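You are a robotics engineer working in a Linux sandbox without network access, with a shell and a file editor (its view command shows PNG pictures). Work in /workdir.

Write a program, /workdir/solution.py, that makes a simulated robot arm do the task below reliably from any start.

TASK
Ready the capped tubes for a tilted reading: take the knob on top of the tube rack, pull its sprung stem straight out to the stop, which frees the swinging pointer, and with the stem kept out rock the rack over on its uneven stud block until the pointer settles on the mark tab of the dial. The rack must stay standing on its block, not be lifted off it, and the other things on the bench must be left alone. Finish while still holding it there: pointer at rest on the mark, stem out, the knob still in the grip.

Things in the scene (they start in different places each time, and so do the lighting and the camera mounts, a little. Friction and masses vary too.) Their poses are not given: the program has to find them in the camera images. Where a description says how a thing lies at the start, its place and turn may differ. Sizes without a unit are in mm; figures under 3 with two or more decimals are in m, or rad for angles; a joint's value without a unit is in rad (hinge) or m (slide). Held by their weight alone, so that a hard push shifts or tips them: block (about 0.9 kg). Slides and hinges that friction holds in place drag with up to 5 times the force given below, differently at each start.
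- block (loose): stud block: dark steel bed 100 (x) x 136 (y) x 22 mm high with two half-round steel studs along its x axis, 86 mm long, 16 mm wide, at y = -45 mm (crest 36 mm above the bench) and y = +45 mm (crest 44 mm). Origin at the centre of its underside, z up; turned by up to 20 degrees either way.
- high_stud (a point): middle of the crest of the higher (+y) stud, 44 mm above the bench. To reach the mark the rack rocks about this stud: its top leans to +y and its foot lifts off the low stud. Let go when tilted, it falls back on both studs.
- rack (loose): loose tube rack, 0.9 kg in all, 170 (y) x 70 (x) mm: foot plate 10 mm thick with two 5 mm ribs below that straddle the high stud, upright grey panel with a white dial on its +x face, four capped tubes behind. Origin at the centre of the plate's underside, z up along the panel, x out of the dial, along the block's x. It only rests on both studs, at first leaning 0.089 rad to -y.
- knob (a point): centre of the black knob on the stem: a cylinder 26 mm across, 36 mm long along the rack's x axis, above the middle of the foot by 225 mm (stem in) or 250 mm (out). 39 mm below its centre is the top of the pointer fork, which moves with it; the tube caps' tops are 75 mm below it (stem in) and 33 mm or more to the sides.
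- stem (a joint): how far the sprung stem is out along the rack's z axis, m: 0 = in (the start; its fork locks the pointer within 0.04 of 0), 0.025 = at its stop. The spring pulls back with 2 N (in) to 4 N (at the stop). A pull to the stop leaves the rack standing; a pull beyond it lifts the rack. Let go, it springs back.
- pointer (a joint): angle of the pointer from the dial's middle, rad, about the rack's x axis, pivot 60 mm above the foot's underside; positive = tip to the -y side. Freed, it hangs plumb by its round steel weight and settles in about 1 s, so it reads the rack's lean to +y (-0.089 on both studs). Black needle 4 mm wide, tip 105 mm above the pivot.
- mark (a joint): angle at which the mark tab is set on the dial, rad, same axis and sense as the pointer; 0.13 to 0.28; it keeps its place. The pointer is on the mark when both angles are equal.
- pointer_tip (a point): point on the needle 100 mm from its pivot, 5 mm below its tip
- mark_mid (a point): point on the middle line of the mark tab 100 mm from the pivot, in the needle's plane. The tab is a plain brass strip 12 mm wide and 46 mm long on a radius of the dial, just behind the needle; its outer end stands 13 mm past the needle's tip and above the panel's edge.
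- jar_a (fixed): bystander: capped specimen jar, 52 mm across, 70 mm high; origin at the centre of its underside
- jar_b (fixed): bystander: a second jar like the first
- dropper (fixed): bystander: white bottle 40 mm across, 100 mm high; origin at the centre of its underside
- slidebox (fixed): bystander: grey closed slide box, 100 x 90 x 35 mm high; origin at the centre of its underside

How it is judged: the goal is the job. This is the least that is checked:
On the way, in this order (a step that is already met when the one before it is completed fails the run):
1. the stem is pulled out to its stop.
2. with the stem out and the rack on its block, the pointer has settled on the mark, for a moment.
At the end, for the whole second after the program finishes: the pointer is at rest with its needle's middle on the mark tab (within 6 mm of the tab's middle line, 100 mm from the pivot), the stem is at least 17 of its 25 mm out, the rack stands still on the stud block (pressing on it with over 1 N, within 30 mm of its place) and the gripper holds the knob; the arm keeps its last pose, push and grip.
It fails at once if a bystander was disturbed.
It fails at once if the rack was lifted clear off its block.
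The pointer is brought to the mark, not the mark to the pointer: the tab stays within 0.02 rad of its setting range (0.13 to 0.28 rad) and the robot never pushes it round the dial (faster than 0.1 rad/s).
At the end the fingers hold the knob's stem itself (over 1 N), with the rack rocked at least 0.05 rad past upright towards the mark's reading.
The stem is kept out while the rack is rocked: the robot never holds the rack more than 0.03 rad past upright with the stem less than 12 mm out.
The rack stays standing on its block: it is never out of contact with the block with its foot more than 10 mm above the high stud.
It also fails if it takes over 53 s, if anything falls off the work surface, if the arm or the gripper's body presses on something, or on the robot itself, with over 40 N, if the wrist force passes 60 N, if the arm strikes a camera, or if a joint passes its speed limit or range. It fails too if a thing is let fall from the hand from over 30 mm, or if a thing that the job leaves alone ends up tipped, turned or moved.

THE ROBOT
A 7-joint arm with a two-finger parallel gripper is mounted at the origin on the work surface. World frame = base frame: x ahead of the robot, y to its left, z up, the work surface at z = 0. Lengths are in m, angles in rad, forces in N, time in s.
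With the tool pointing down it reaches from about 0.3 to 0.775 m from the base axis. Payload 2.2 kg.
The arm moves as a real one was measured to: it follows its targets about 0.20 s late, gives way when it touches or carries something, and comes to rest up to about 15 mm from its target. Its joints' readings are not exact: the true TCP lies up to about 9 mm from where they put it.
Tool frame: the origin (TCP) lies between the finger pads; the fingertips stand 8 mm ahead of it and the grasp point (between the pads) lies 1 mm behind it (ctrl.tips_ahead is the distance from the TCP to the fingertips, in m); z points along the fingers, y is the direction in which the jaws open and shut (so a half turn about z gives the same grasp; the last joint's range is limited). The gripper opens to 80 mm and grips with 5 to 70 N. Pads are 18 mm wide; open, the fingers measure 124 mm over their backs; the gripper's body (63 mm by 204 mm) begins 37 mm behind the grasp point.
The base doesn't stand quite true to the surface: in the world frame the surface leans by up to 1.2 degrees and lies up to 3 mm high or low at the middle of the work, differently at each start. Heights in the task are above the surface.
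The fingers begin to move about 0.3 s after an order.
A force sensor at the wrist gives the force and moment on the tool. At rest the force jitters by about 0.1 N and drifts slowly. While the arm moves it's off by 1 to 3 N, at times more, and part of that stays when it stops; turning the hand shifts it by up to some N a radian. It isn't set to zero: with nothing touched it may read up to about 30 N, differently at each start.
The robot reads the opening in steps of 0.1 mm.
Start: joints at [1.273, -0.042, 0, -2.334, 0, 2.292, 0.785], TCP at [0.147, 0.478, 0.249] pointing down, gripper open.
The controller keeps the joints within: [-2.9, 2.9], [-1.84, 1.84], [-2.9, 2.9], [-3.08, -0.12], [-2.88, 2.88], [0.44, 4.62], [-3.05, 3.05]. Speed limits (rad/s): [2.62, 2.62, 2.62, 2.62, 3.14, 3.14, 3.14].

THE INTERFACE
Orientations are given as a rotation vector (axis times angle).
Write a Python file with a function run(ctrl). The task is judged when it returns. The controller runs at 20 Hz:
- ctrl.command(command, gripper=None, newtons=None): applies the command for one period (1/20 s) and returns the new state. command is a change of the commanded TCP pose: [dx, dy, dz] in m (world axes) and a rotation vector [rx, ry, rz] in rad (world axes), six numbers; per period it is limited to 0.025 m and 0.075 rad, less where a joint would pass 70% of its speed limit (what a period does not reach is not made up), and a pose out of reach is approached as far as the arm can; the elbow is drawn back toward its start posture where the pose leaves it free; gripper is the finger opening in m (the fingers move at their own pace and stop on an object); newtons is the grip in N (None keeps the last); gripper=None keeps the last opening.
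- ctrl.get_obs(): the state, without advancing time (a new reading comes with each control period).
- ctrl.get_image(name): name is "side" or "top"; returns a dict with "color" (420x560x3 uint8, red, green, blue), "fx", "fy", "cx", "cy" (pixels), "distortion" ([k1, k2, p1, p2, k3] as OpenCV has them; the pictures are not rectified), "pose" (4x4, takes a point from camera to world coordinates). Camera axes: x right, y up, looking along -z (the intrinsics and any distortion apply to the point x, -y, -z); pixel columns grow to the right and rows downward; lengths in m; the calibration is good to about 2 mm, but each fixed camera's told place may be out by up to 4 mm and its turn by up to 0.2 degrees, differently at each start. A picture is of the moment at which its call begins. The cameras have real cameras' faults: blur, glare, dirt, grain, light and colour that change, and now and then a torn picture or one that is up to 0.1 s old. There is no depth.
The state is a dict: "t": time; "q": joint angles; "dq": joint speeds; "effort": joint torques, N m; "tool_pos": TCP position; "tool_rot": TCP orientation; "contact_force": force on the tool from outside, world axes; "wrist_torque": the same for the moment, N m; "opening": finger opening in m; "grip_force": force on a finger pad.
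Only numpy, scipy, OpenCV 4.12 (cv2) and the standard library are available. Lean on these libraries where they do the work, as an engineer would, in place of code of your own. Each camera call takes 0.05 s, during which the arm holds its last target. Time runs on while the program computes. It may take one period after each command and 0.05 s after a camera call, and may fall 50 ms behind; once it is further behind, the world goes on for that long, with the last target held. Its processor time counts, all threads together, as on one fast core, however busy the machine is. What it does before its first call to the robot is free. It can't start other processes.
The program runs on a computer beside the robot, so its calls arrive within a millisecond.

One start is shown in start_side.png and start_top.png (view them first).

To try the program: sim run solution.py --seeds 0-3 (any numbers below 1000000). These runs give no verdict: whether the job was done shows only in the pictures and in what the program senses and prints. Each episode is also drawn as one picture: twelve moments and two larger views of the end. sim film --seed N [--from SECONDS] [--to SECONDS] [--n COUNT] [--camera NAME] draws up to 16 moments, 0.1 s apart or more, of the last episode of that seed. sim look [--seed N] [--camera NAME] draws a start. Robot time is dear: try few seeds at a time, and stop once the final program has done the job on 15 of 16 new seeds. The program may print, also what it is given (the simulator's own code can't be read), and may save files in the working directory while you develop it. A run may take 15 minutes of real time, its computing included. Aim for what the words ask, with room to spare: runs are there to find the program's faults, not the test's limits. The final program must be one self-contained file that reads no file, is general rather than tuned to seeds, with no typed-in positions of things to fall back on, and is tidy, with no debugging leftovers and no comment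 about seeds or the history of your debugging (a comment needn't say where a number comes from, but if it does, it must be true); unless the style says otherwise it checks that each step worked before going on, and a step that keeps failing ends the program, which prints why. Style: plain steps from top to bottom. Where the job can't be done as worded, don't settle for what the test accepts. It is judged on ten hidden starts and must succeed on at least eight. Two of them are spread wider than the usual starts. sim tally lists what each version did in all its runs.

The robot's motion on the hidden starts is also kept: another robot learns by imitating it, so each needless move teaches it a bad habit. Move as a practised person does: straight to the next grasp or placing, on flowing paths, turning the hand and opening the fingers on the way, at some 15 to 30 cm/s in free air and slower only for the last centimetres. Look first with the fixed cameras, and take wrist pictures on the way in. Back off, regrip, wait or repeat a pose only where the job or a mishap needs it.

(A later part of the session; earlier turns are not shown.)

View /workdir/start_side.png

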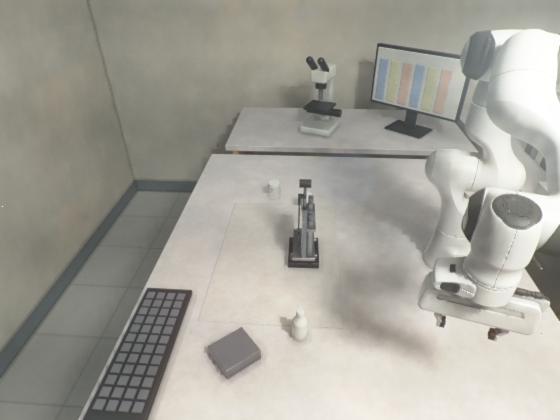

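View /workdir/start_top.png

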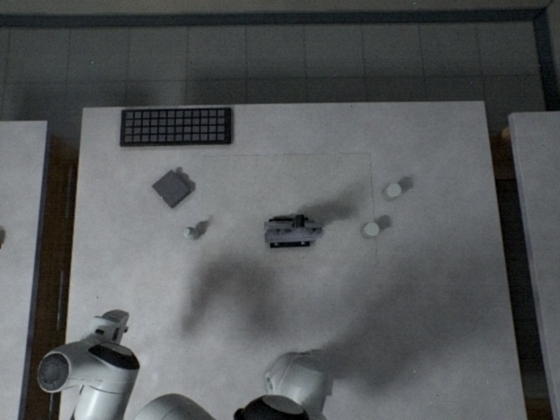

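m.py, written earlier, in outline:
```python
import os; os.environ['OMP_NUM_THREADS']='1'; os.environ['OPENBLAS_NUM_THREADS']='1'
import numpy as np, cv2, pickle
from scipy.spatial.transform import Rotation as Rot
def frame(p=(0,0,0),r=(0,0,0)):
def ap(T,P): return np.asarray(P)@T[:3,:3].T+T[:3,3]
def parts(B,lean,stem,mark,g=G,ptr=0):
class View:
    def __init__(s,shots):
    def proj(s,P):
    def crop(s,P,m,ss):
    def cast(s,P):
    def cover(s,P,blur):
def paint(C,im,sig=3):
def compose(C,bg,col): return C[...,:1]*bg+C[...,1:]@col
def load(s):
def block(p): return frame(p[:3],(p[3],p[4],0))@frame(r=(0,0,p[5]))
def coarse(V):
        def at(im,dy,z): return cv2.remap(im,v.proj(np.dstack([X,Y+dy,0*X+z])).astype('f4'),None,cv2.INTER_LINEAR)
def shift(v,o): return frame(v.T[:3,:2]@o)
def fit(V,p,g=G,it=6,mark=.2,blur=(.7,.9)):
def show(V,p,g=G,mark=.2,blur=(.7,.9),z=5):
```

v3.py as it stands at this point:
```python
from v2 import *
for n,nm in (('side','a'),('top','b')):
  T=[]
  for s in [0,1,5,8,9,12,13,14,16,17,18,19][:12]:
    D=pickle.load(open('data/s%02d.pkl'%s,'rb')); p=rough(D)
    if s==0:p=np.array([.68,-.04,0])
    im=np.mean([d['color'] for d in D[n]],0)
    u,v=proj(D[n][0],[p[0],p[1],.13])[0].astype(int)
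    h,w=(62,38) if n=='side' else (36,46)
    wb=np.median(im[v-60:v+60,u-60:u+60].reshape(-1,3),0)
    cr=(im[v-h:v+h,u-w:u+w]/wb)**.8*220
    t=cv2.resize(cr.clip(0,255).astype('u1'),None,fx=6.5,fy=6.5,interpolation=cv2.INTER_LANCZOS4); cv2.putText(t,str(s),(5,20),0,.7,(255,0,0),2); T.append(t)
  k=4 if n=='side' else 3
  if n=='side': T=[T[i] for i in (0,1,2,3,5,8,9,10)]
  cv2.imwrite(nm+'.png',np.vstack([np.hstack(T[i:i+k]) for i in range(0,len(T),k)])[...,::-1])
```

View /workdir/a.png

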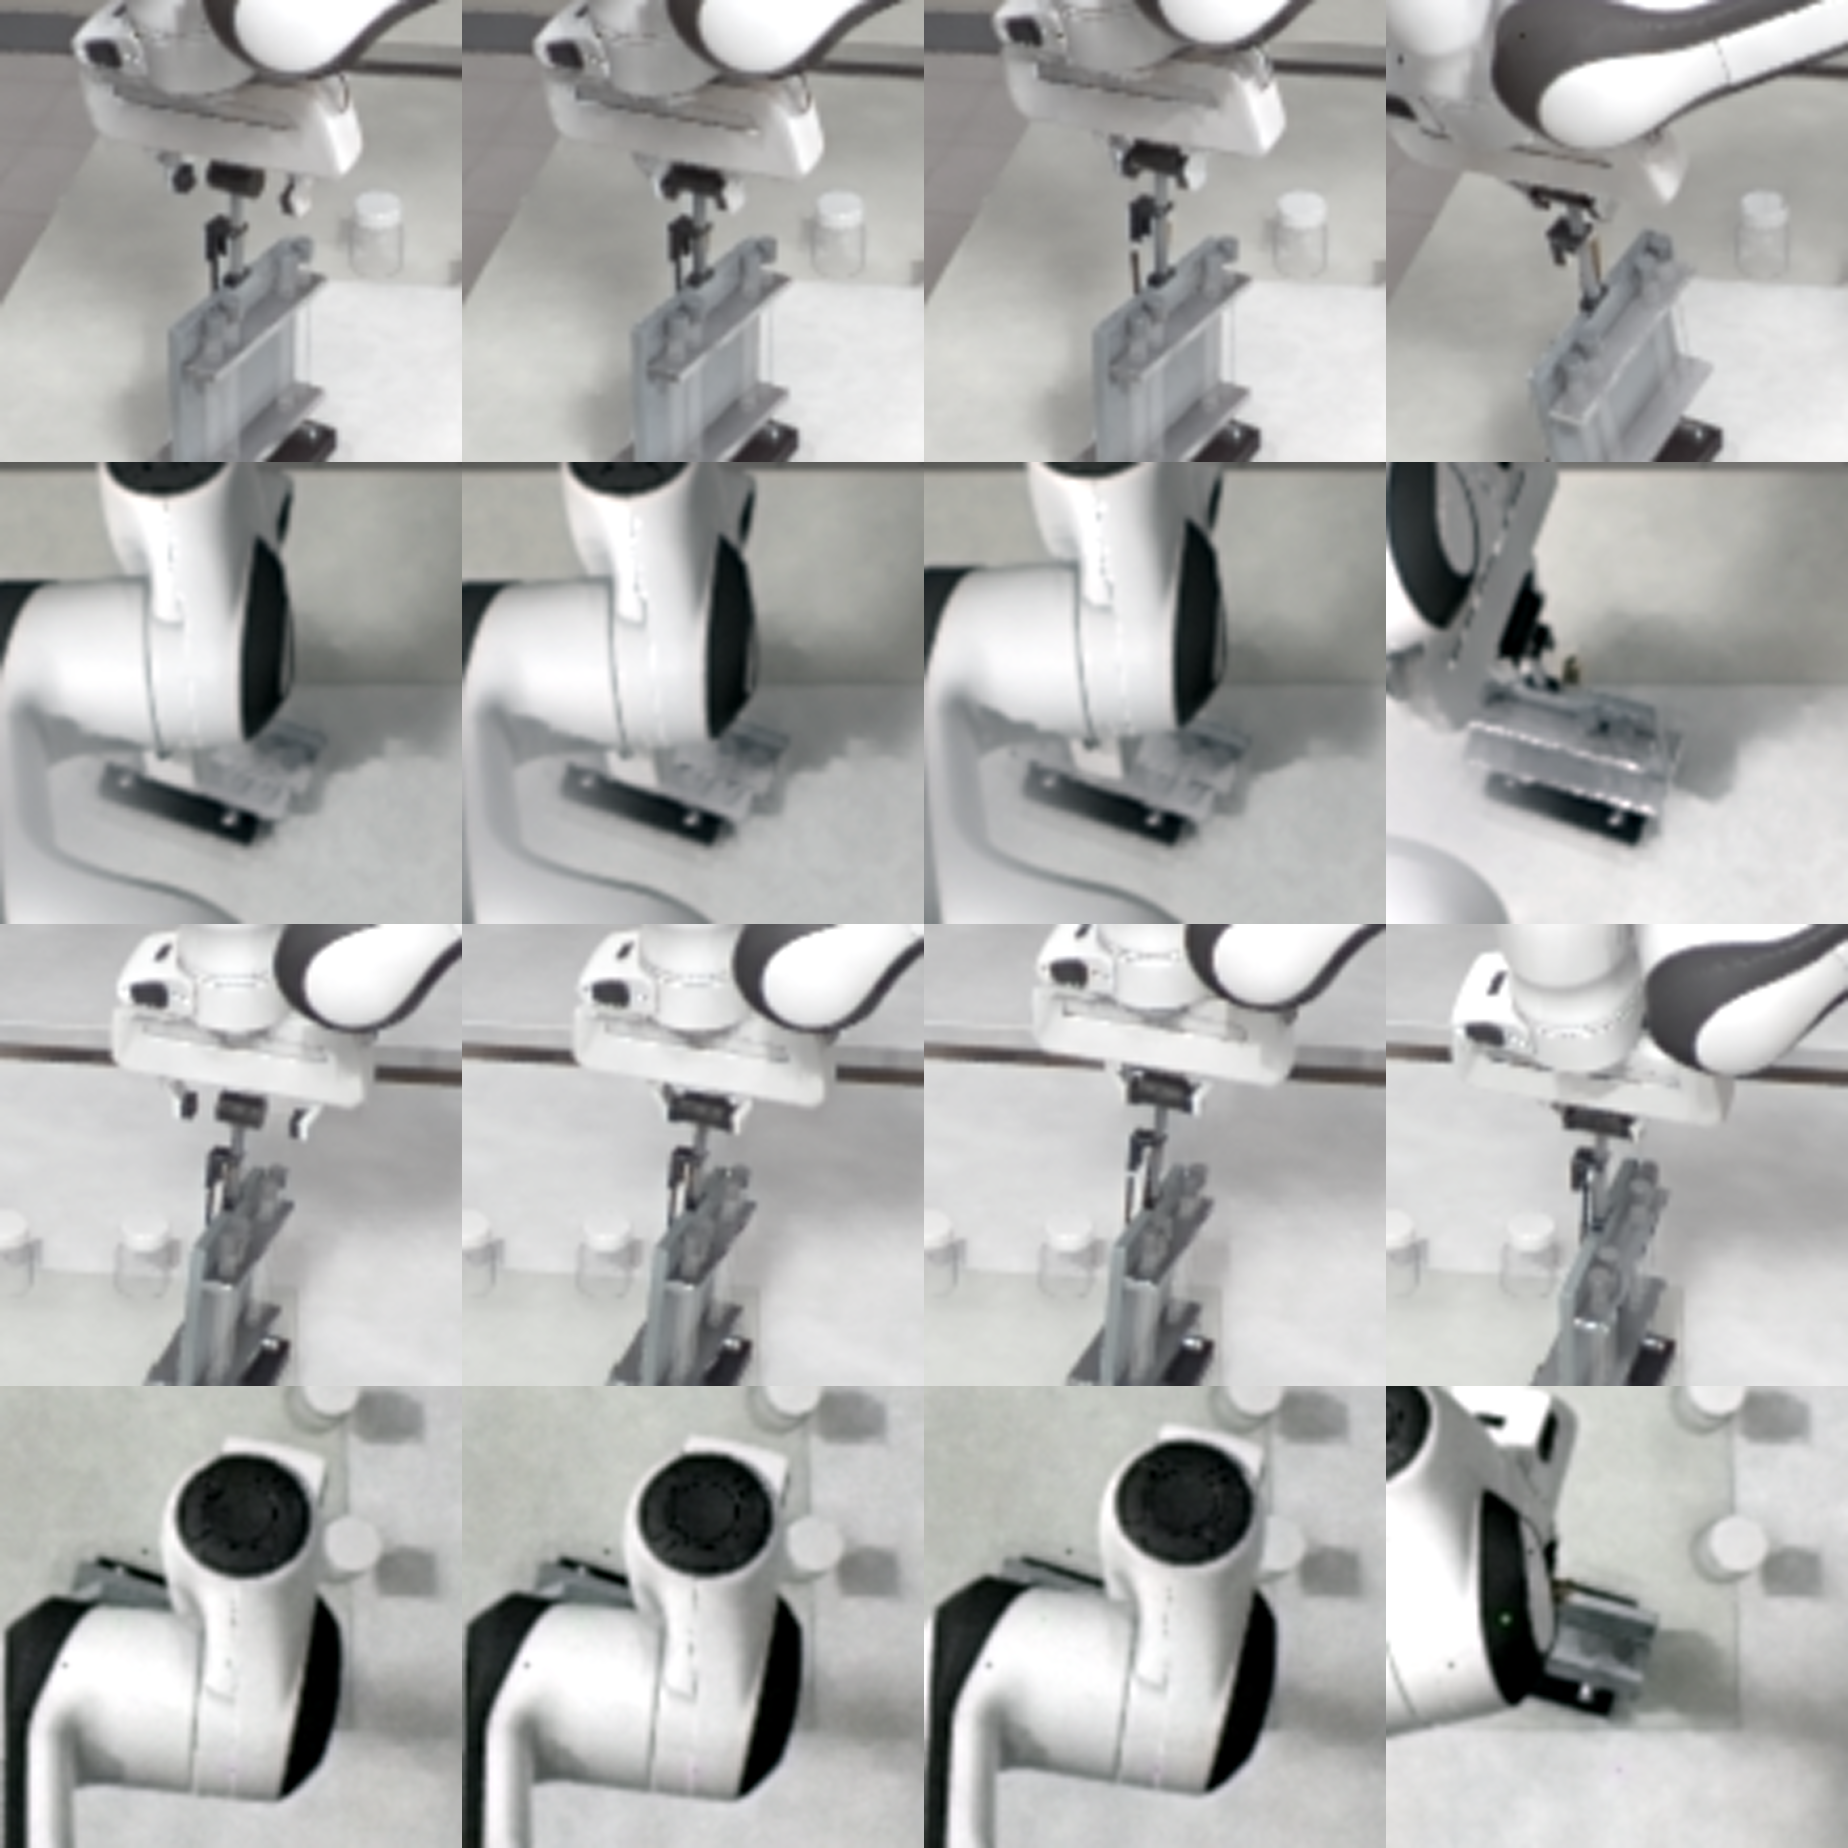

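```bash
cd /workdir; cat > gam.py <<'E'
from m import *
import json
from multiprocessing import Pool
g=json.load(open('g.json')); P=np.load('poses.npy')
def job(a):
    s,gam=a; V=load(s); p=P[s]
    for v in V: v.crop(ap(block(p),BOX),4,4); v.im0=v.im; v.im=(v.im/255)**gam*255
    p=fit(V,p,g,it=12,blur=(.6,.9)); e=[]
    for k,v in enumerate(V):
        ee=[]
        for bl in(.5,.6,.7,.8,.9,1.,1.15):
            C=v.cover(parts(shift(v,p[6+2*k:8+2*k])@block(p),-.089,0,.2,g)[0],bl); M=(compose(C,*paint(C,v.im)).clip(.3)/255)**(1/gam)*255
            ee.append(np.abs(M-v.im0)[C[...,0]<.98].mean())
        e.append(ee)
    return p,e
np.set_printoptions(precision=3,suppress=True,linewidth=150)
for gam in(1,1.5,2.2):
    R=Pool(4).map(job,[(s,gam) for s in range(20)]); Q=np.array([r[0] for r in R]); print(gam,Q.mean(0),Q.std(0),np.mean([r[1] for r in R],0),sep='\n')
D=pickle.load(open('data/s00.pkl','rb'))
for n in D:
    S=np.array([d['color'] for d in D[n]],'f4'); print(n,S.mean((1,2,3)),S.std(0).mean(), [np.round(cv2.phaseCorrelate(S[0,...,1],x[...,1])[0],2) for x in S])
E
time python3 gam.py
```

```text
1
[581.943  16.235  -3.236   0.003   0.     -0.118   0.016  -0.404  -2.934   0.622]
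[66.656 94.823  2.508  0.009  0.019  0.204  1.592  1.946  1.719  1.859]
[[12.631 12.393 12.406 12.528 12.642 12.871 13.265]
 [11.654 11.098 10.72  10.466 10.246 10.125 10.084]]
1.5
[581.866  17.014  -2.472   0.004   0.     -0.119   0.026  -0.133  -2.428   0.582]
[66.527 94.739  2.829  0.009  0.019  0.204  1.789  1.608  2.226  1.902]
[[12.651 12.398 12.417 12.557 12.69  12.93  13.347]
 [11.833 11.271 10.917 10.683 10.491 10.386 10.364]]
2.2
[581.296  17.84   -1.385   0.005   0.001  -0.12   -0.378   0.298  -1.761   0.29 ]
[66.705 95.034  2.181  0.01   0.019  0.204  1.862  1.998  2.221  1.731]
[[12.973 12.81  12.937 13.164 13.379 13.692 14.208]
 [12.509 12.081 11.829 11.649 11.476 11.385 11.346]]
side [155.67  155.484 155.672 155.672 155.672 155.669 155.67  155.671] 0.5224873 [array([0., 0.]), array([ 0., -0.]), array([ 0., -0.]), array([ 0.01, -0.  ]), array([ 0., -0.]), array([0.01, 0.  ]), array([-0., -0.]), array([ 0., -0.])]
top [104.712 104.712 104.71  104.711 104.711 104.71  104.71  104.71 ] 0.5016935 [array([0., 0.]), array([0.  , 0.01]), array([0., 0.]), array([ 0.01, -0.01]), array([0.01, 0.  ]), array([ 0., -0.]), array([ 0.01, -0.  ]), array([0.01, 0.  ])]

real	0m36.749s
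user	1m58.000s
sys	0m0.538s
```

```bash
cd /workdir; cat > solution.py <<'E'
"""Pull the rack's stem out and rock the rack until the pointer is on the mark."""
from collections import deque, namedtuple

import cv2
import numpy as np
from scipy.interpolate import BSpline
from scipy.spatial.transform import Rotation

PERIOD = 0.05
REST_LEAN = -0.089
STROKE = 25.0
KNOB_LENGTH = 36.0
MARKS = np.linspace(0.13, 0.28, 11)
GRIP = 20.0
PULL = 5.2


class Failure(Exception):
    """A step did not work and the job cannot go on."""


# ---------------------------------------------------------------- geometry

def frame(position=(0, 0, 0), turn=(0, 0, 0)):
    pose = np.eye(4)
    pose[:3, :3] = cv2.Rodrigues(np.array(turn, float))[0]
    pose[:3, 3] = position
    return pose


def moved(pose, points):
    return np.asarray(points) @ pose[:3, :3].T + pose[:3, 3]


def difference(pose, other):
    """The shift and the rotation vector that take `other` to `pose`."""
    turn = Rotation.from_matrix(pose[:3, :3] @ other[:3, :3].T).as_rotvec()
    return np.r_[pose[:3, 3] - other[:3, 3], turn]


def nudged(pose, change):
    """The pose shifted by change[:3] and turned about its own origin by change[3:]."""
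    result = frame(pose[:3, 3] + change[:3], change[3:])
    result[:3, :3] = result[:3, :3] @ pose[:3, :3]
    return result


def corners(low, high):
    return np.array([(x, y, z) for x in (low[0], high[0]) for y in (low[1], high[1])
                     for z in (low[2], high[2])], float)


STUD_AXIS = np.array([0.0, 45.0, 36.0])


def rack_pose(block, lean):
    """The rack rocked about the axis of the high stud."""
    return block @ frame(STUD_AXIS, (-lean, 0, 0)) @ frame((0, -45.2, 8))


def knob_pose(block, lean, stem):
    return rack_pose(block, lean) @ frame((0, 0, 225 + stem))


# A box between two corners or, if an axis is given, the cylinder inside that box.
Part = namedtuple("Part", "name pose low high axis", defaults=[None])
NAMES = ["bed", "stud", "foot", "panel", "shelf", "cap", "collar", "stem", "knob", "fork",
         "prong", "needle", "pad", "finger", "hand", "wrist", "tab"]


def block_parts(block):
    return [Part("bed", block, (-50, -68, 0), (50, 68, 22)),
            Part("stud", block, (-43, -53, 20), (43, -37, 36), 0),
            Part("stud", block, (-43, 37, 28), (43, 53, 44), 0),
            Part("stud", block, (-43, 37, 22), (43, 53, 36))]


def rack_parts(rack, stem=0.0, pointer=0.0):
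    slider = rack @ frame((0, 0, stem))
    needle = rack @ frame((0, 0, 60), (pointer, 0, 0))
    caps = [Part("cap", rack, (-27, y - 9, 136), (-9, y + 9, 150), 2)
            for y in (-64.5, -42.5, 42.5, 64.5)]
    return caps + [Part("foot", rack, (-35, -85, 0), (35, 85, 10)),
                   Part("panel", rack, (-6.4, -84, 10), (6.4, 84, 139)),
                   Part("shelf", rack, (-33, -83, 106), (-6.4, 83, 114)),
                   Part("collar", rack, (-7, -7, 139), (7, 7, 153), 2),
                   Part("stem", slider, (-4.3, -4.3, 110), (4.3, 4.3, 215), 2),
                   Part("knob", slider, (-18, -13, 212), (18, 13, 238), 0),
                   Part("fork", slider, (-5, -9, 181), (20, 9, 186)),
                   Part("prong", slider, (14, -9.5, 157), (20, 9.5, 181)),
                   Part("needle", needle, (16, -2, 0), (18, 2, 105))]


def standing_parts(block):
    return block_parts(block) + rack_parts(rack_pose(block, REST_LEAN))


# ------------------------------------------------------------------ vision

class Picture:
    """A camera's picture (the median of a few, against torn ones) and its calibration."""

    def __init__(self, ctrl, name, count=3):
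        shots = [ctrl.get_image(name) for _ in range(count)]
        shot = shots[0]
        self.color = np.median([s["color"] for s in shots], axis=0).astype(np.float32)
        self.matrix = np.array([[shot["fx"], 0, shot["cx"]], [0, shot["fy"], shot["cy"]], [0, 0, 1]])
        self.distortion = np.array(shot["distortion"], float)
        self.pose = np.array(shot["pose"]) @ np.diag([1.0, -1, -1, 1])
        self.pose[:3, 3] *= 1000
        self.blur = {"side": 0.65, "top": 0.95}[name]

    def project(self, points):
        local = (points - self.pose[:3, 3]) @ self.pose[:3, :3]
        pixels, _ = cv2.projectPoints(local.reshape(-1, 3), np.zeros(3), np.zeros(3),
                                      self.matrix, self.distortion)
        return pixels.reshape(*local.shape[:-1], 2)


class Window:
    """The part of a picture around some points, into which parts can be ray-cast."""

    def __init__(self, picture, points, rays_across=3):
        self.picture, self.across = picture, rays_across
        pixels = picture.project(points)
        self.origin = np.maximum(pixels.min(axis=0) - 4, 0).astype(int)
        end = np.maximum(pixels.max(axis=0) + 5, 0).astype(int)
        self.color = picture.color[self.origin[1]:end[1], self.origin[0]:end[0]]
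        self.grey = self.color.mean(axis=2, keepdims=True)
        height, width = self.color.shape[:2]
        grid = np.moveaxis(np.indices((height * rays_across, width * rays_across))[::-1], 0, 2)
        self.pixel_of_ray = (grid // rays_across) @ (1, width)
        jitter = np.random.default_rng(0).random(grid.shape)
        spots = (grid + jitter) / rays_across - 0.5 + self.origin
        flat = cv2.undistortPoints(spots.reshape(-1, 1, 2), picture.matrix, picture.distortion)
        rays = np.dstack([flat.reshape(grid.shape), np.ones(grid.shape[:2])]) @ picture.pose[:3, :3].T
        self.rays = np.ascontiguousarray(np.moveaxis(rays, 2, 0), np.float32)

    def cast(self, parts, scene=None):
        """For each ray the face it hits (0: none) and its depth, optionally added to a scene."""
        shape = self.pixel_of_ray.shape
        faces, depth = ((np.zeros(shape, int), np.full(shape, np.inf, np.float32))
                        if scene is None else (scene[0].copy(), scene[1].copy()))
        for part in parts:
            outline = self.picture.project(moved(part.pose, corners(part.low, part.high)))
            outline = (outline - self.origin + 0.5) * self.across
            left, top = np.maximum(outline.min(axis=0) - 2, 0).astype(int)
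            right, bottom = np.maximum(outline.max(axis=0) + 3, 0).astype(int)
            area = np.s_[top:bottom, left:right]
            # In these coordinates the part is the unit box or the unit cylinder.
            half = np.subtract(part.high, part.low) / 2
            eye = (self.picture.pose[:3, 3] - part.pose[:3, 3]) @ part.pose[:3, :3]
            eye = np.float32((eye - part.low - half) / half)[:, None, None]
            ray = np.tensordot(np.float32(part.pose[:3, :3] / half).T,
                               self.rays[:, top:bottom, left:right], 1) + np.float32(1e-12)
            middle, span = -eye / ray, 1 / np.abs(ray)
            if part.axis is not None:
                i, j = (k for k in range(3) if k != part.axis)
                square = ray[i] ** 2 + ray[j] ** 2
                inside = square - (eye[i] * ray[j] - eye[j] * ray[i]) ** 2
                middle[i] = middle[j] = -(eye[i] * ray[i] + eye[j] * ray[j]) / square
                span[i] = span[j] = np.sign(inside) * np.sqrt(np.abs(inside)) / square
            entries = middle - span
            entry = entries.max(axis=0)
            hit = (entry < (middle + span).min(axis=0)) & (entry < depth[area])
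            depth[area][hit] = entry[hit]
            faces[area][hit] = 1 + 3 * NAMES.index(part.name) + entries[:, hit].argmax(axis=0)
        return faces, depth

    def cover(self, faces):
        """The share that each face has of each pixel, blurred as the lens does."""
        height, width = self.color.shape[:2]
        count = 1 + 3 * len(NAMES)
        hits = np.bincount((self.pixel_of_ray * count + faces).ravel(), minlength=height * width * count)
        shares = np.float32(hits).reshape(height, width, count) / self.across ** 2
        return cv2.GaussianBlur(shares, (5, 5), self.picture.blur)


def faces_of(*names):
    return [1 + 3 * NAMES.index(name) + k for name in names for k in range(3)]


def backdrop(image, cover, reach):
    """The bench behind the parts, filled in smoothly from where it shows."""
    weight = cover[..., 0] ** 6 + 1e-5
    total = cv2.GaussianBlur(image * weight[..., None], (0, 0), reach).reshape(image.shape)
    return total / cv2.GaussianBlur(weight, (0, 0), reach)[..., None]


def paint(image, cover, reach=3):
    """The model picture closest to the image, with one colour for each face."""
    bench = cover[..., :1] * backdrop(image, cover, reach)
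    shares = cover[..., 1:].reshape(-1, cover.shape[2] - 1)
    rest = (image - bench).reshape(len(shares), -1)
    colors = np.linalg.solve(shares.T @ shares + 0.05 * np.eye(shares.shape[1]),
                             shares.T @ rest + 0.05 * image.mean(axis=(0, 1)) / 2)
    return bench + (shares @ colors).reshape(image.shape)


def alignment(window, parts, centre, moving=None, ignored=("wrist",)):
    """Normal equations for the shift and turn about `centre` that lay the parts on the picture."""
    faces, depth = window.cast(parts)
    cover = window.cover(faces)
    model = np.float32(paint(window.grey, cover)[..., 0])
    error = (window.grey[..., 0] - model).ravel()
    if moving is not None:
        depth = np.where(np.isin(faces, faces_of(*moving)), depth, np.inf)
    step = window.across
    depth = cv2.erode(np.minimum(depth, 1e6), np.ones((3 * step, 3 * step), np.uint8))
    depth = depth[step // 2::step, step // 2::step].ravel()
    near = (depth < 1e6) & (cover[..., faces_of(*ignored)].sum(axis=2).ravel() < 0.05)
    rays = window.rays[:, step // 2::step, step // 2::step].reshape(3, -1).T[near]
    camera, depth, error = window.picture.pose, depth[near, None], error[near]
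    points = camera[:3, 3] + rays * depth
    slope = np.stack(np.gradient(model)[::-1], axis=2).reshape(-1, 2)[near]
    push = -(slope * window.picture.matrix[0, 0] / depth) @ camera[:3, :2].T
    push -= (push * rays).sum(axis=1, keepdims=True) * camera[:3, 2]
    jacobian = np.hstack([push, np.cross(points - centre, push)])
    weight = 1 / (6 * (np.sum(error ** 2) / max(len(error), 1) + error ** 2) + 1e-6)
    # What new face colours could explain equally well says nothing about the pose.
    shares = cover[..., 1:].reshape(len(near), -1)[near]
    weighted = shares.T * weight
    jacobian -= shares @ np.linalg.solve(weighted @ shares + 1e-4 * np.eye(len(weighted)), weighted @ jacobian)
    return (jacobian.T * weight) @ jacobian, (jacobian.T * weight) @ error


def find_knob(pictures):
    """Where both cameras see a small dark blob at the knob's height above a large dark body."""
    x, y = np.meshgrid(np.arange(300, 820, 4.0), np.arange(-340, 340, 4.0))
    knob = knob_pose(np.eye(4), REST_LEAN, 0)[:3, 3]
    score = 1.0
    for picture in pictures:
        light = np.log(picture.color.mean(axis=2) + 5)
        blob = cv2.GaussianBlur(light, (0, 0), 7) - cv2.GaussianBlur(light, (0, 0), 2.5)
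        body = cv2.blur(cv2.morphologyEx(light, cv2.MORPH_BLACKHAT, np.ones((61, 61), np.uint8)), (21, 21))
        for response, offset in ((blob, knob), (body, (0, 0, 60))):
            pixels = picture.project(np.dstack([x, y, 0 * x]) + offset)
            score = score * cv2.remap(response, np.float32(pixels), None, cv2.INTER_LINEAR).clip(0)
    best = score.argmax()
    return np.array([x.flat[best], y.flat[best], 0]) + knob


def find_block(pictures):
    """The block's pose, and that pose as each of the slightly miscalibrated cameras has it."""
    knob = find_knob(pictures)
    outline = np.vstack([corners((-55, -90, 0), (55, 90, 190)), [(0, -20, 285)]])
    to_block = frame(-knob_pose(np.eye(4), REST_LEAN, 0)[:3, 3])
    trials = [frame(knob, (0, 0, yaw)) @ to_block for yaw in np.linspace(-0.45, 0.45, 9)]
    misfit = np.zeros(len(trials))
    for picture in pictures:
        window = Window(picture, moved(trials[4], outline), 1)
        for k, trial in enumerate(trials):
            cover = window.cover(window.cast(standing_parts(trial))[0])
            misfit[k] += np.log(np.mean((window.grey - paint(window.grey, cover, 8)) ** 2))
    first = trials[misfit.argmin()]

    # Unknowns: the block's shift and turn, and each camera's error across and along its view.
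    windows = [Window(picture, moved(first, outline)) for picture in pictures]
    prior = np.diag(np.array([100, 100, 4, 0.012, 0.012, 1, 3, 3, 30, 3, 3, 30]) ** -2.0)
    mixes = np.zeros((2, 6, 12))
    for k, picture in enumerate(pictures):
        mixes[k, :, :6] = np.eye(6)
        mixes[k, :3, 6 + 3 * k:9 + 3 * k] = picture.pose[:3, :3]
    state = np.zeros(12)
    for _ in range(12):
        matrix, vector = prior.copy(), -prior @ state
        for window, mix in zip(windows, mixes):
            seen = nudged(first, mix @ state)
            stiffness, drive = alignment(window, standing_parts(seen), seen[:3, 3])
            matrix += mix.T @ stiffness @ mix
            vector += mix.T @ drive
        state += np.linalg.solve(matrix, vector)
    return nudged(first, state[:6]), [nudged(first, mix @ state) for mix in mixes]


# --------------------------------------------------------------------- arm

class Arm:
    """Leads the soft, late arm along wanted poses, trimming away its standing error."""

    def __init__(self, ctrl):
        self.ctrl = ctrl
        self.read(ctrl.get_obs())
        self.sent = self.pose
        self.wanted = deque([self.pose] * 6, maxlen=6)
        self.trim = np.zeros(6)

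    def read(self, obs):
        self.pose = frame(1000 * np.array(obs["tool_pos"]), obs["tool_rot"])
        self.force = np.array(obs["contact_force"])
        self.opening, self.grip = 1000 * obs["opening"], obs["grip_force"]

    def error(self):
        """How far the tool is from where it should have got to by now."""
        return difference(self.wanted[0], self.pose)

    def step(self, wanted, correction=0.0, **gripper):
        self.trim = np.clip(self.trim + correction, -np.repeat([35, 0.06], 3), np.repeat([35, 0.06], 3))
        target = nudged(wanted, self.trim)
        change = difference(target, self.sent) / np.repeat([1000, 1], 3)
        self.read(self.ctrl.command(change, **gripper))
        self.sent = target
        self.wanted.append(wanted)


def ease(seconds):
    """Fractions from 0 to 1, one for each period, starting and ending gently."""
    t = np.linspace(0, 1, int(seconds / PERIOD) + 1)[1:]
    return t * t * (3 - 2 * t)


def wrist_centre(hand):
    """Where the forearm ends for a given tool pose, and how far that is from the shoulder."""
    shoulder, axis = np.array([0, 0, 333.0]), hand[:3, 2]
    behind = moved(hand, (0, 0, -210))
    inward = shoulder - behind - ((shoulder - behind) @ axis) * axis
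    centre = behind + 88 * inward / np.linalg.norm(inward)
    return centre, np.linalg.norm(centre - shoulder)


def choose_grasp(block, top_camera):
    """The tool pose on the knob: jaws on its flat ends, so that closing them leaves the lean alone.

    The hand leans to +y, enough for the top camera to see the tab past it once the rack is
    rocked, as far as the arm's reach allows.
    """
    knob = knob_pose(block, REST_LEAN, 0)
    sight = (top_camera - knob[:3, 3]) @ block[:3, :3]
    down = frame(turn=np.pi * np.sqrt([0.5, 0.5, 0]))
    for slant in np.arange(0.45 + sight[1] / sight[2], -0.2, -0.02):
        grasp = frame(turn=(-slant, 0, 0)) @ down @ frame((0, 0, 3))
        if wrist_centre(knob_pose(block, MARKS[-1], STROKE) @ grasp)[1] < 700:
            break
    return knob @ grasp


def approach(arm, block, goal):
    """One arc to the knob, ending in a straight stretch between the open fingers."""
    start, end = arm.pose, goal[:3, 3]
    back = block[:3, :3] @ (0, 0.66, 0.75)
    points = [start[:3, 3], (2 * start[:3, 3] + end) / 3 + (0, 0, 50), end + 135 * back, end + 55 * back, end]
    path = BSpline([0, 0, 0, 0, 0.6, 1, 1, 1, 1], points, 3)(np.linspace(0, 1, 300))
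    along = np.r_[0, np.cumsum(np.linalg.norm(np.diff(path, axis=0), axis=1))]
    turn = difference(goal, start)[3:]
    done = speed = 0.0
    while done < along[-1]:
        left = along[-1] - done
        speed = min(speed + 30, 280, 15 + 3 * left)
        done += speed * PERIOD
        place = [np.interp(done, along, path[:, k]) for k in range(3)]
        share = min(done / (along[-1] - 40), 1)
        wanted = nudged(start, np.r_[place - start[:3, 3], share * turn])
        arm.step(wanted, 0.1 * arm.error() * (left < 120))


def settle(arm, goal):
    for _ in range(40):
        if np.linalg.norm(difference(goal, arm.pose)[:3]) < 2.5:
            return
        arm.step(goal, 0.13 * arm.error())
    raise Failure("the hand does not get to the knob")


def close(arm, goal):
    """Close on the knob; returns the wrist force from just before the touch."""
    free = deque([arm.force], maxlen=6)
    for _ in range(30):
        arm.step(goal, 0.13 * arm.error() * (arm.opening > 60), gripper=0.0, newtons=GRIP)
        if arm.opening > 52:
            free.append(arm.force)
        if arm.grip > 0.8 * GRIP:
            break
    return np.mean(free, axis=0)


class Hold:
    """The knob in the hand: lean and stem travel as the arm's readings give them."""

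    def __init__(self, arm, block, idle_force):
        self.arm, self.block, self.idle_force = arm, block, idle_force
        self.grasp = np.linalg.inv(knob_pose(block, REST_LEAN, 0)) @ arm.pose
        self.start = self.from_stud()
        self.goal = REST_LEAN
        self.pulls = deque([0.0], maxlen=3)
        arm.trim = difference(arm.sent, arm.pose)
        arm.wanted.extend([arm.pose] * arm.wanted.maxlen)

    def from_stud(self):
        return (moved(np.linalg.inv(self.block), self.arm.pose[:3, 3]) - STUD_AXIS)[1:]

    def state(self):
        """Lean and stem travel."""
        y, z = self.from_stud()
        aside, up = cv2.Rodrigues(np.array([REST_LEAN, 0, 0]))[0][1:, 1:] @ self.start
        out = np.sqrt(y * y + z * z - aside * aside)
        return np.arctan2(y, z) - np.arctan2(aside, out), out - up

    def pull(self):
        return np.mean(self.pulls)

    def step(self, lean, stem, outward):
        """One period: position is trimmed across the stem and pushed by `outward` along it."""
        pose = knob_pose(self.block, lean, stem)
        axis, error = pose[:3, 2], self.arm.error()
        error[:3] -= (error[:3] @ axis) * axis
        self.arm.step(pose @ self.grasp, 0.08 * error + np.r_[outward * axis, 0, 0, 0])
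        self.pulls.append((self.idle_force - self.arm.force) @ axis)
        if abs(self.arm.opening - KNOB_LENGTH) > 3 or self.arm.grip < 0.5 * GRIP:
            raise Failure("the knob slipped out of the grip")

    def pull_out(self):
        for count in range(100):
            stem = self.state()[1]
            if stem > STROKE + 1 or (stem > STROKE - 1.5 and self.pull() > PULL - 0.4):
                return
            if self.pull() > 7.5:
                break
            speed = min(np.clip(3 * (STROKE - 2 - stem), 8, 45), 12 * (count + 1))
            self.step(REST_LEAN, 0, speed * PERIOD)
        raise Failure("the stem does not come out to its stop")


def run(ctrl):
    pictures = [Picture(ctrl, "side"), Picture(ctrl, "top")]
    block, seen = find_block(pictures)
    arm = Arm(ctrl)
    goal = choose_grasp(block, pictures[1].pose[:3, 3])
    approach(arm, block, goal)
    settle(arm, goal)
    Picture(ctrl, "side", 2)
    idle = close(arm, goal)
    Picture(ctrl, "side", 2)
    hold = Hold(arm, block, idle)
    hold.pull_out()
    Picture(ctrl, "side", 2)
    arm.trim[:3] -= STROKE * knob_pose(block, REST_LEAN, 0)[:3, 2]
    for u in np.r_[ease(1.8), np.ones(24)]:
        hold.step(REST_LEAN + u * (0.205 - REST_LEAN), STROKE, 0.05 * (STROKE - hold.state()[1]) + 0.12 * (PULL - hold.pull()))
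    Picture(ctrl, "side"), Picture(ctrl, "top")
    print(hold.state(), hold.pull())
    for _ in range(20):
        ctrl.command(np.zeros(6))
E
cat > wrap.py <<'E'

_run = run
class _Log:
    def __init__(s,c): s.c=c; s.ev=[]; s.tips_ahead=c.tips_ahead
    def get_obs(s): return s.c.get_obs()
    def get_image(s,n): o=s.c.get_obs(); r=s.c.get_image(n); s.ev.append(('img',n,r,o)); return r
    def command(s,c,**k):
        import sys
        o=s.c.command(c,**k); f=sys._getframe(1); names=[]
        while f and len(names)<4: names.append(f.f_code.co_name); f=f.f_back
        s.ev.append(('cmd',[n for n in names if n!='step'][0],np.array(c),o)); return o
def run(ctrl):
    import pickle
    L=_Log(ctrl)
    try: _run(L)
    finally:
        L.ev.append(('cmd','after',np.zeros(6),ctrl.get_obs()))
        if POST:
            for i in range(20): L.command(np.zeros(6))
            for n in ('side','top'):
                for i in range(3): L.get_image(n)
        k='%.5f'%[e for e in L.ev if e[0]=='img'][0][2]['pose'][0,3]; print('key',k)
        pickle.dump(L.ev,open('runs/k%s.pkl'%k,'wb'))
POST=False
E
cat > go.sh <<'E'
cat solution.py wrap.py > dev.py; sim run dev.py --seeds $1 > log; grep -v '^    key' log
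awk -v t=$2 '/^seed.*: /{s=$2+0} /^    key/{printf "mv runs/k%s.pkl runs/%s_%d.pkl\n",$2,t,s}' log | sh
E
cat > t1.py <<'E'
import m,time
from solution import *
import pickle
np.set_printoptions(precision=3,suppress=True,linewidth=150)
class F:
    def __init__(s,D): s.D={k:list(v) for k,v in D.items()}
    def get_image(s,n): return s.D[n].pop(0)
if __name__=='__main__':
  P=np.load('poses.npy'); E=[]
  for s in range(20):
    D=pickle.load(open('data/s%02d.pkl'%s,'rb')); f=F(D); t=time.time(); pics=[Picture(f,'side'),Picture(f,'top')]; B,seen=find_block(pics); t=time.time()-t
    d=difference(B,m.block(P[s])); E.append(np.r_[d,B[2,3]]); print(s,'%.2f'%t,B[:3,3],d,[((x[:3,3]-B[:3,3])@p.pose[:3,:3]).round(1) for x,p in zip(seen,pics)],np.array([x['color'] for x in D['top']],'f4').std(0).mean().round(1))
  print(np.mean(E,0),np.std(E,0))
E
python3 t1.py
```

```text
0 0.25 [677.919  -2.751  -0.915] [-0.208  1.699  1.657 -0.002 -0.001 -0.002] [array([1.5, 1. , 4.6]), array([ 0.3, -1.6,  1.2])] 0.5
1 0.24 [489.598  13.052   1.469] [-0.399  6.336  5.542  0.001 -0.002 -0.   ] [array([-1.9, -1.4, 14.9]), array([ -0.8,   2. , -10.2])] 0.5
2 0.23 [ 427.31  -135.18    -2.878] [-1.393  4.471  2.258 -0.002  0.001  0.004] [array([0.1, 2.1, 9.4]), array([ 1.2, -0.3, -5.4])] 2.4
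3 0.21 [ 563.129 -166.734    0.002] [-0.627  2.354  1.147  0.004 -0.     0.006] [array([0.2, 0. , 6. ]), array([-0.1, -0.2, -1.4])] 0.7
4 0.23 [598.245  38.87    0.596] [-0.411  7.018  3.432  0.002 -0.001  0.002] [array([-0.5, -0.6, 12.6]), array([-0.5,  0.5,  1.6])] 3.8
5 0.24 [670.016 151.51   -1.626] [-1.23   2.595  2.046  0.002  0.002 -0.003] [array([-0.3,  0.9,  8. ]), array([0.5, 0.3, 6.2])] 0.5
6 0.22 [536.403 -10.223  -0.282] [-1.807 -0.221 -1.79   0.005  0.006  0.005] [array([-0.9, -0.2, -0.7]), array([-0. ,  1. , 16.5])] 3.5
7 0.24 [658.962 110.643  -0.051] [1.43  3.39  0.097 0.008 0.004 0.004] [array([ 0.8, -0.1,  6.4]), array([-0.2, -0.8, 24.1])] 0.8
8 0.22 [500.411 122.951   0.565] [-1.055  3.788  1.701  0.002 -0.003  0.   ] [array([ 0.5, -0.4,  7. ]), array([-0.3, -0.4,  4.3])] 4.6
9 0.22 [604.113  63.001  -4.689] [-1.306  4.691  4.307  0.005  0.002 -0.   ] [array([ 1.3,  3.3, 11.2]), array([ 1.6, -1.6, 24.2])] 2.6
10 0.21 [619.426 -94.233  -3.024] [-1.151  4.958  2.668 -0.001 -0.001  0.001] [array([-0.8,  1.9, 10.2]), array([ 1.1,  0.7, -0.6])] 0.7
11 0.23 [574.749  90.658  -1.5  ] [ 0.388  5.614  4.743  0.005 -0.008  0.006] [array([-4. ,  0.1,  9.4]), array([ 0.3,  4. , -6.2])] 17.1
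12 0.23 [605.097  71.994   1.458] [-0.221  2.332  2.137  0.003  0.004  0.002] [array([-1. , -1.6, 13.7]), array([-0.9,  1.2, 17.3])] 0.7
13 0.24 [610.016 184.887   1.143] [-0.617  4.686  2.667  0.009 -0.002  0.004] [array([ 3.2, -0.1, 11.8]), array([-0.6, -3.2, -3.9])] 1.5
14 0.21 [ 670.638 -104.576    1.82 ] [-1.916  6.898  5.735  0.008  0.008 -0.01 ] [array([-1.9, -1.9, 21. ]), array([-1.1,  2. , 11.2])] 11.5
15 0.23 [583.78   10.195  -2.29 ] [-0.762  5.088  1.2    0.007 -0.002  0.002] [array([-0.1,  0.9, 15.6]), array([ 0.4,  0.1, 45.8])] 0.6
16 0.22 [530.533  25.933  -0.241] [-1.444  0.47   1.654 -0.002  0.002 -0.001] [array([-2.9, -0.9, 11.4]), array([-0.4,  3.1, 28.1])] 1.5
17 0.21 [508.036 -98.232   2.628] [-1.217  5.607  5.402 -0.002 -0.     0.001] [array([-2.3, -2.3, 11.4]), array([-1.3,  2.4, -1.3])] 3.5
18 0.24 [547.315  73.047  -1.254] [-0.743  3.24   1.166  0.002  0.003  0.003] [array([-1. ,  0.5,  5.4]), array([ 0.3,  1. , 12.6])] 0.7
19 0.23 [648.56   59.339  -0.347] [-0.262  4.346  2.749  0.005  0.003  0.002] [array([ 0.8,  0.1, 14.3]), array([-0.1, -0.8, 16.8])] 0.5
[-0.748  3.968  2.526  0.003  0.001  0.001 -0.471] [0.759 1.944 1.862 0.003 0.004 0.004 1.793]
```

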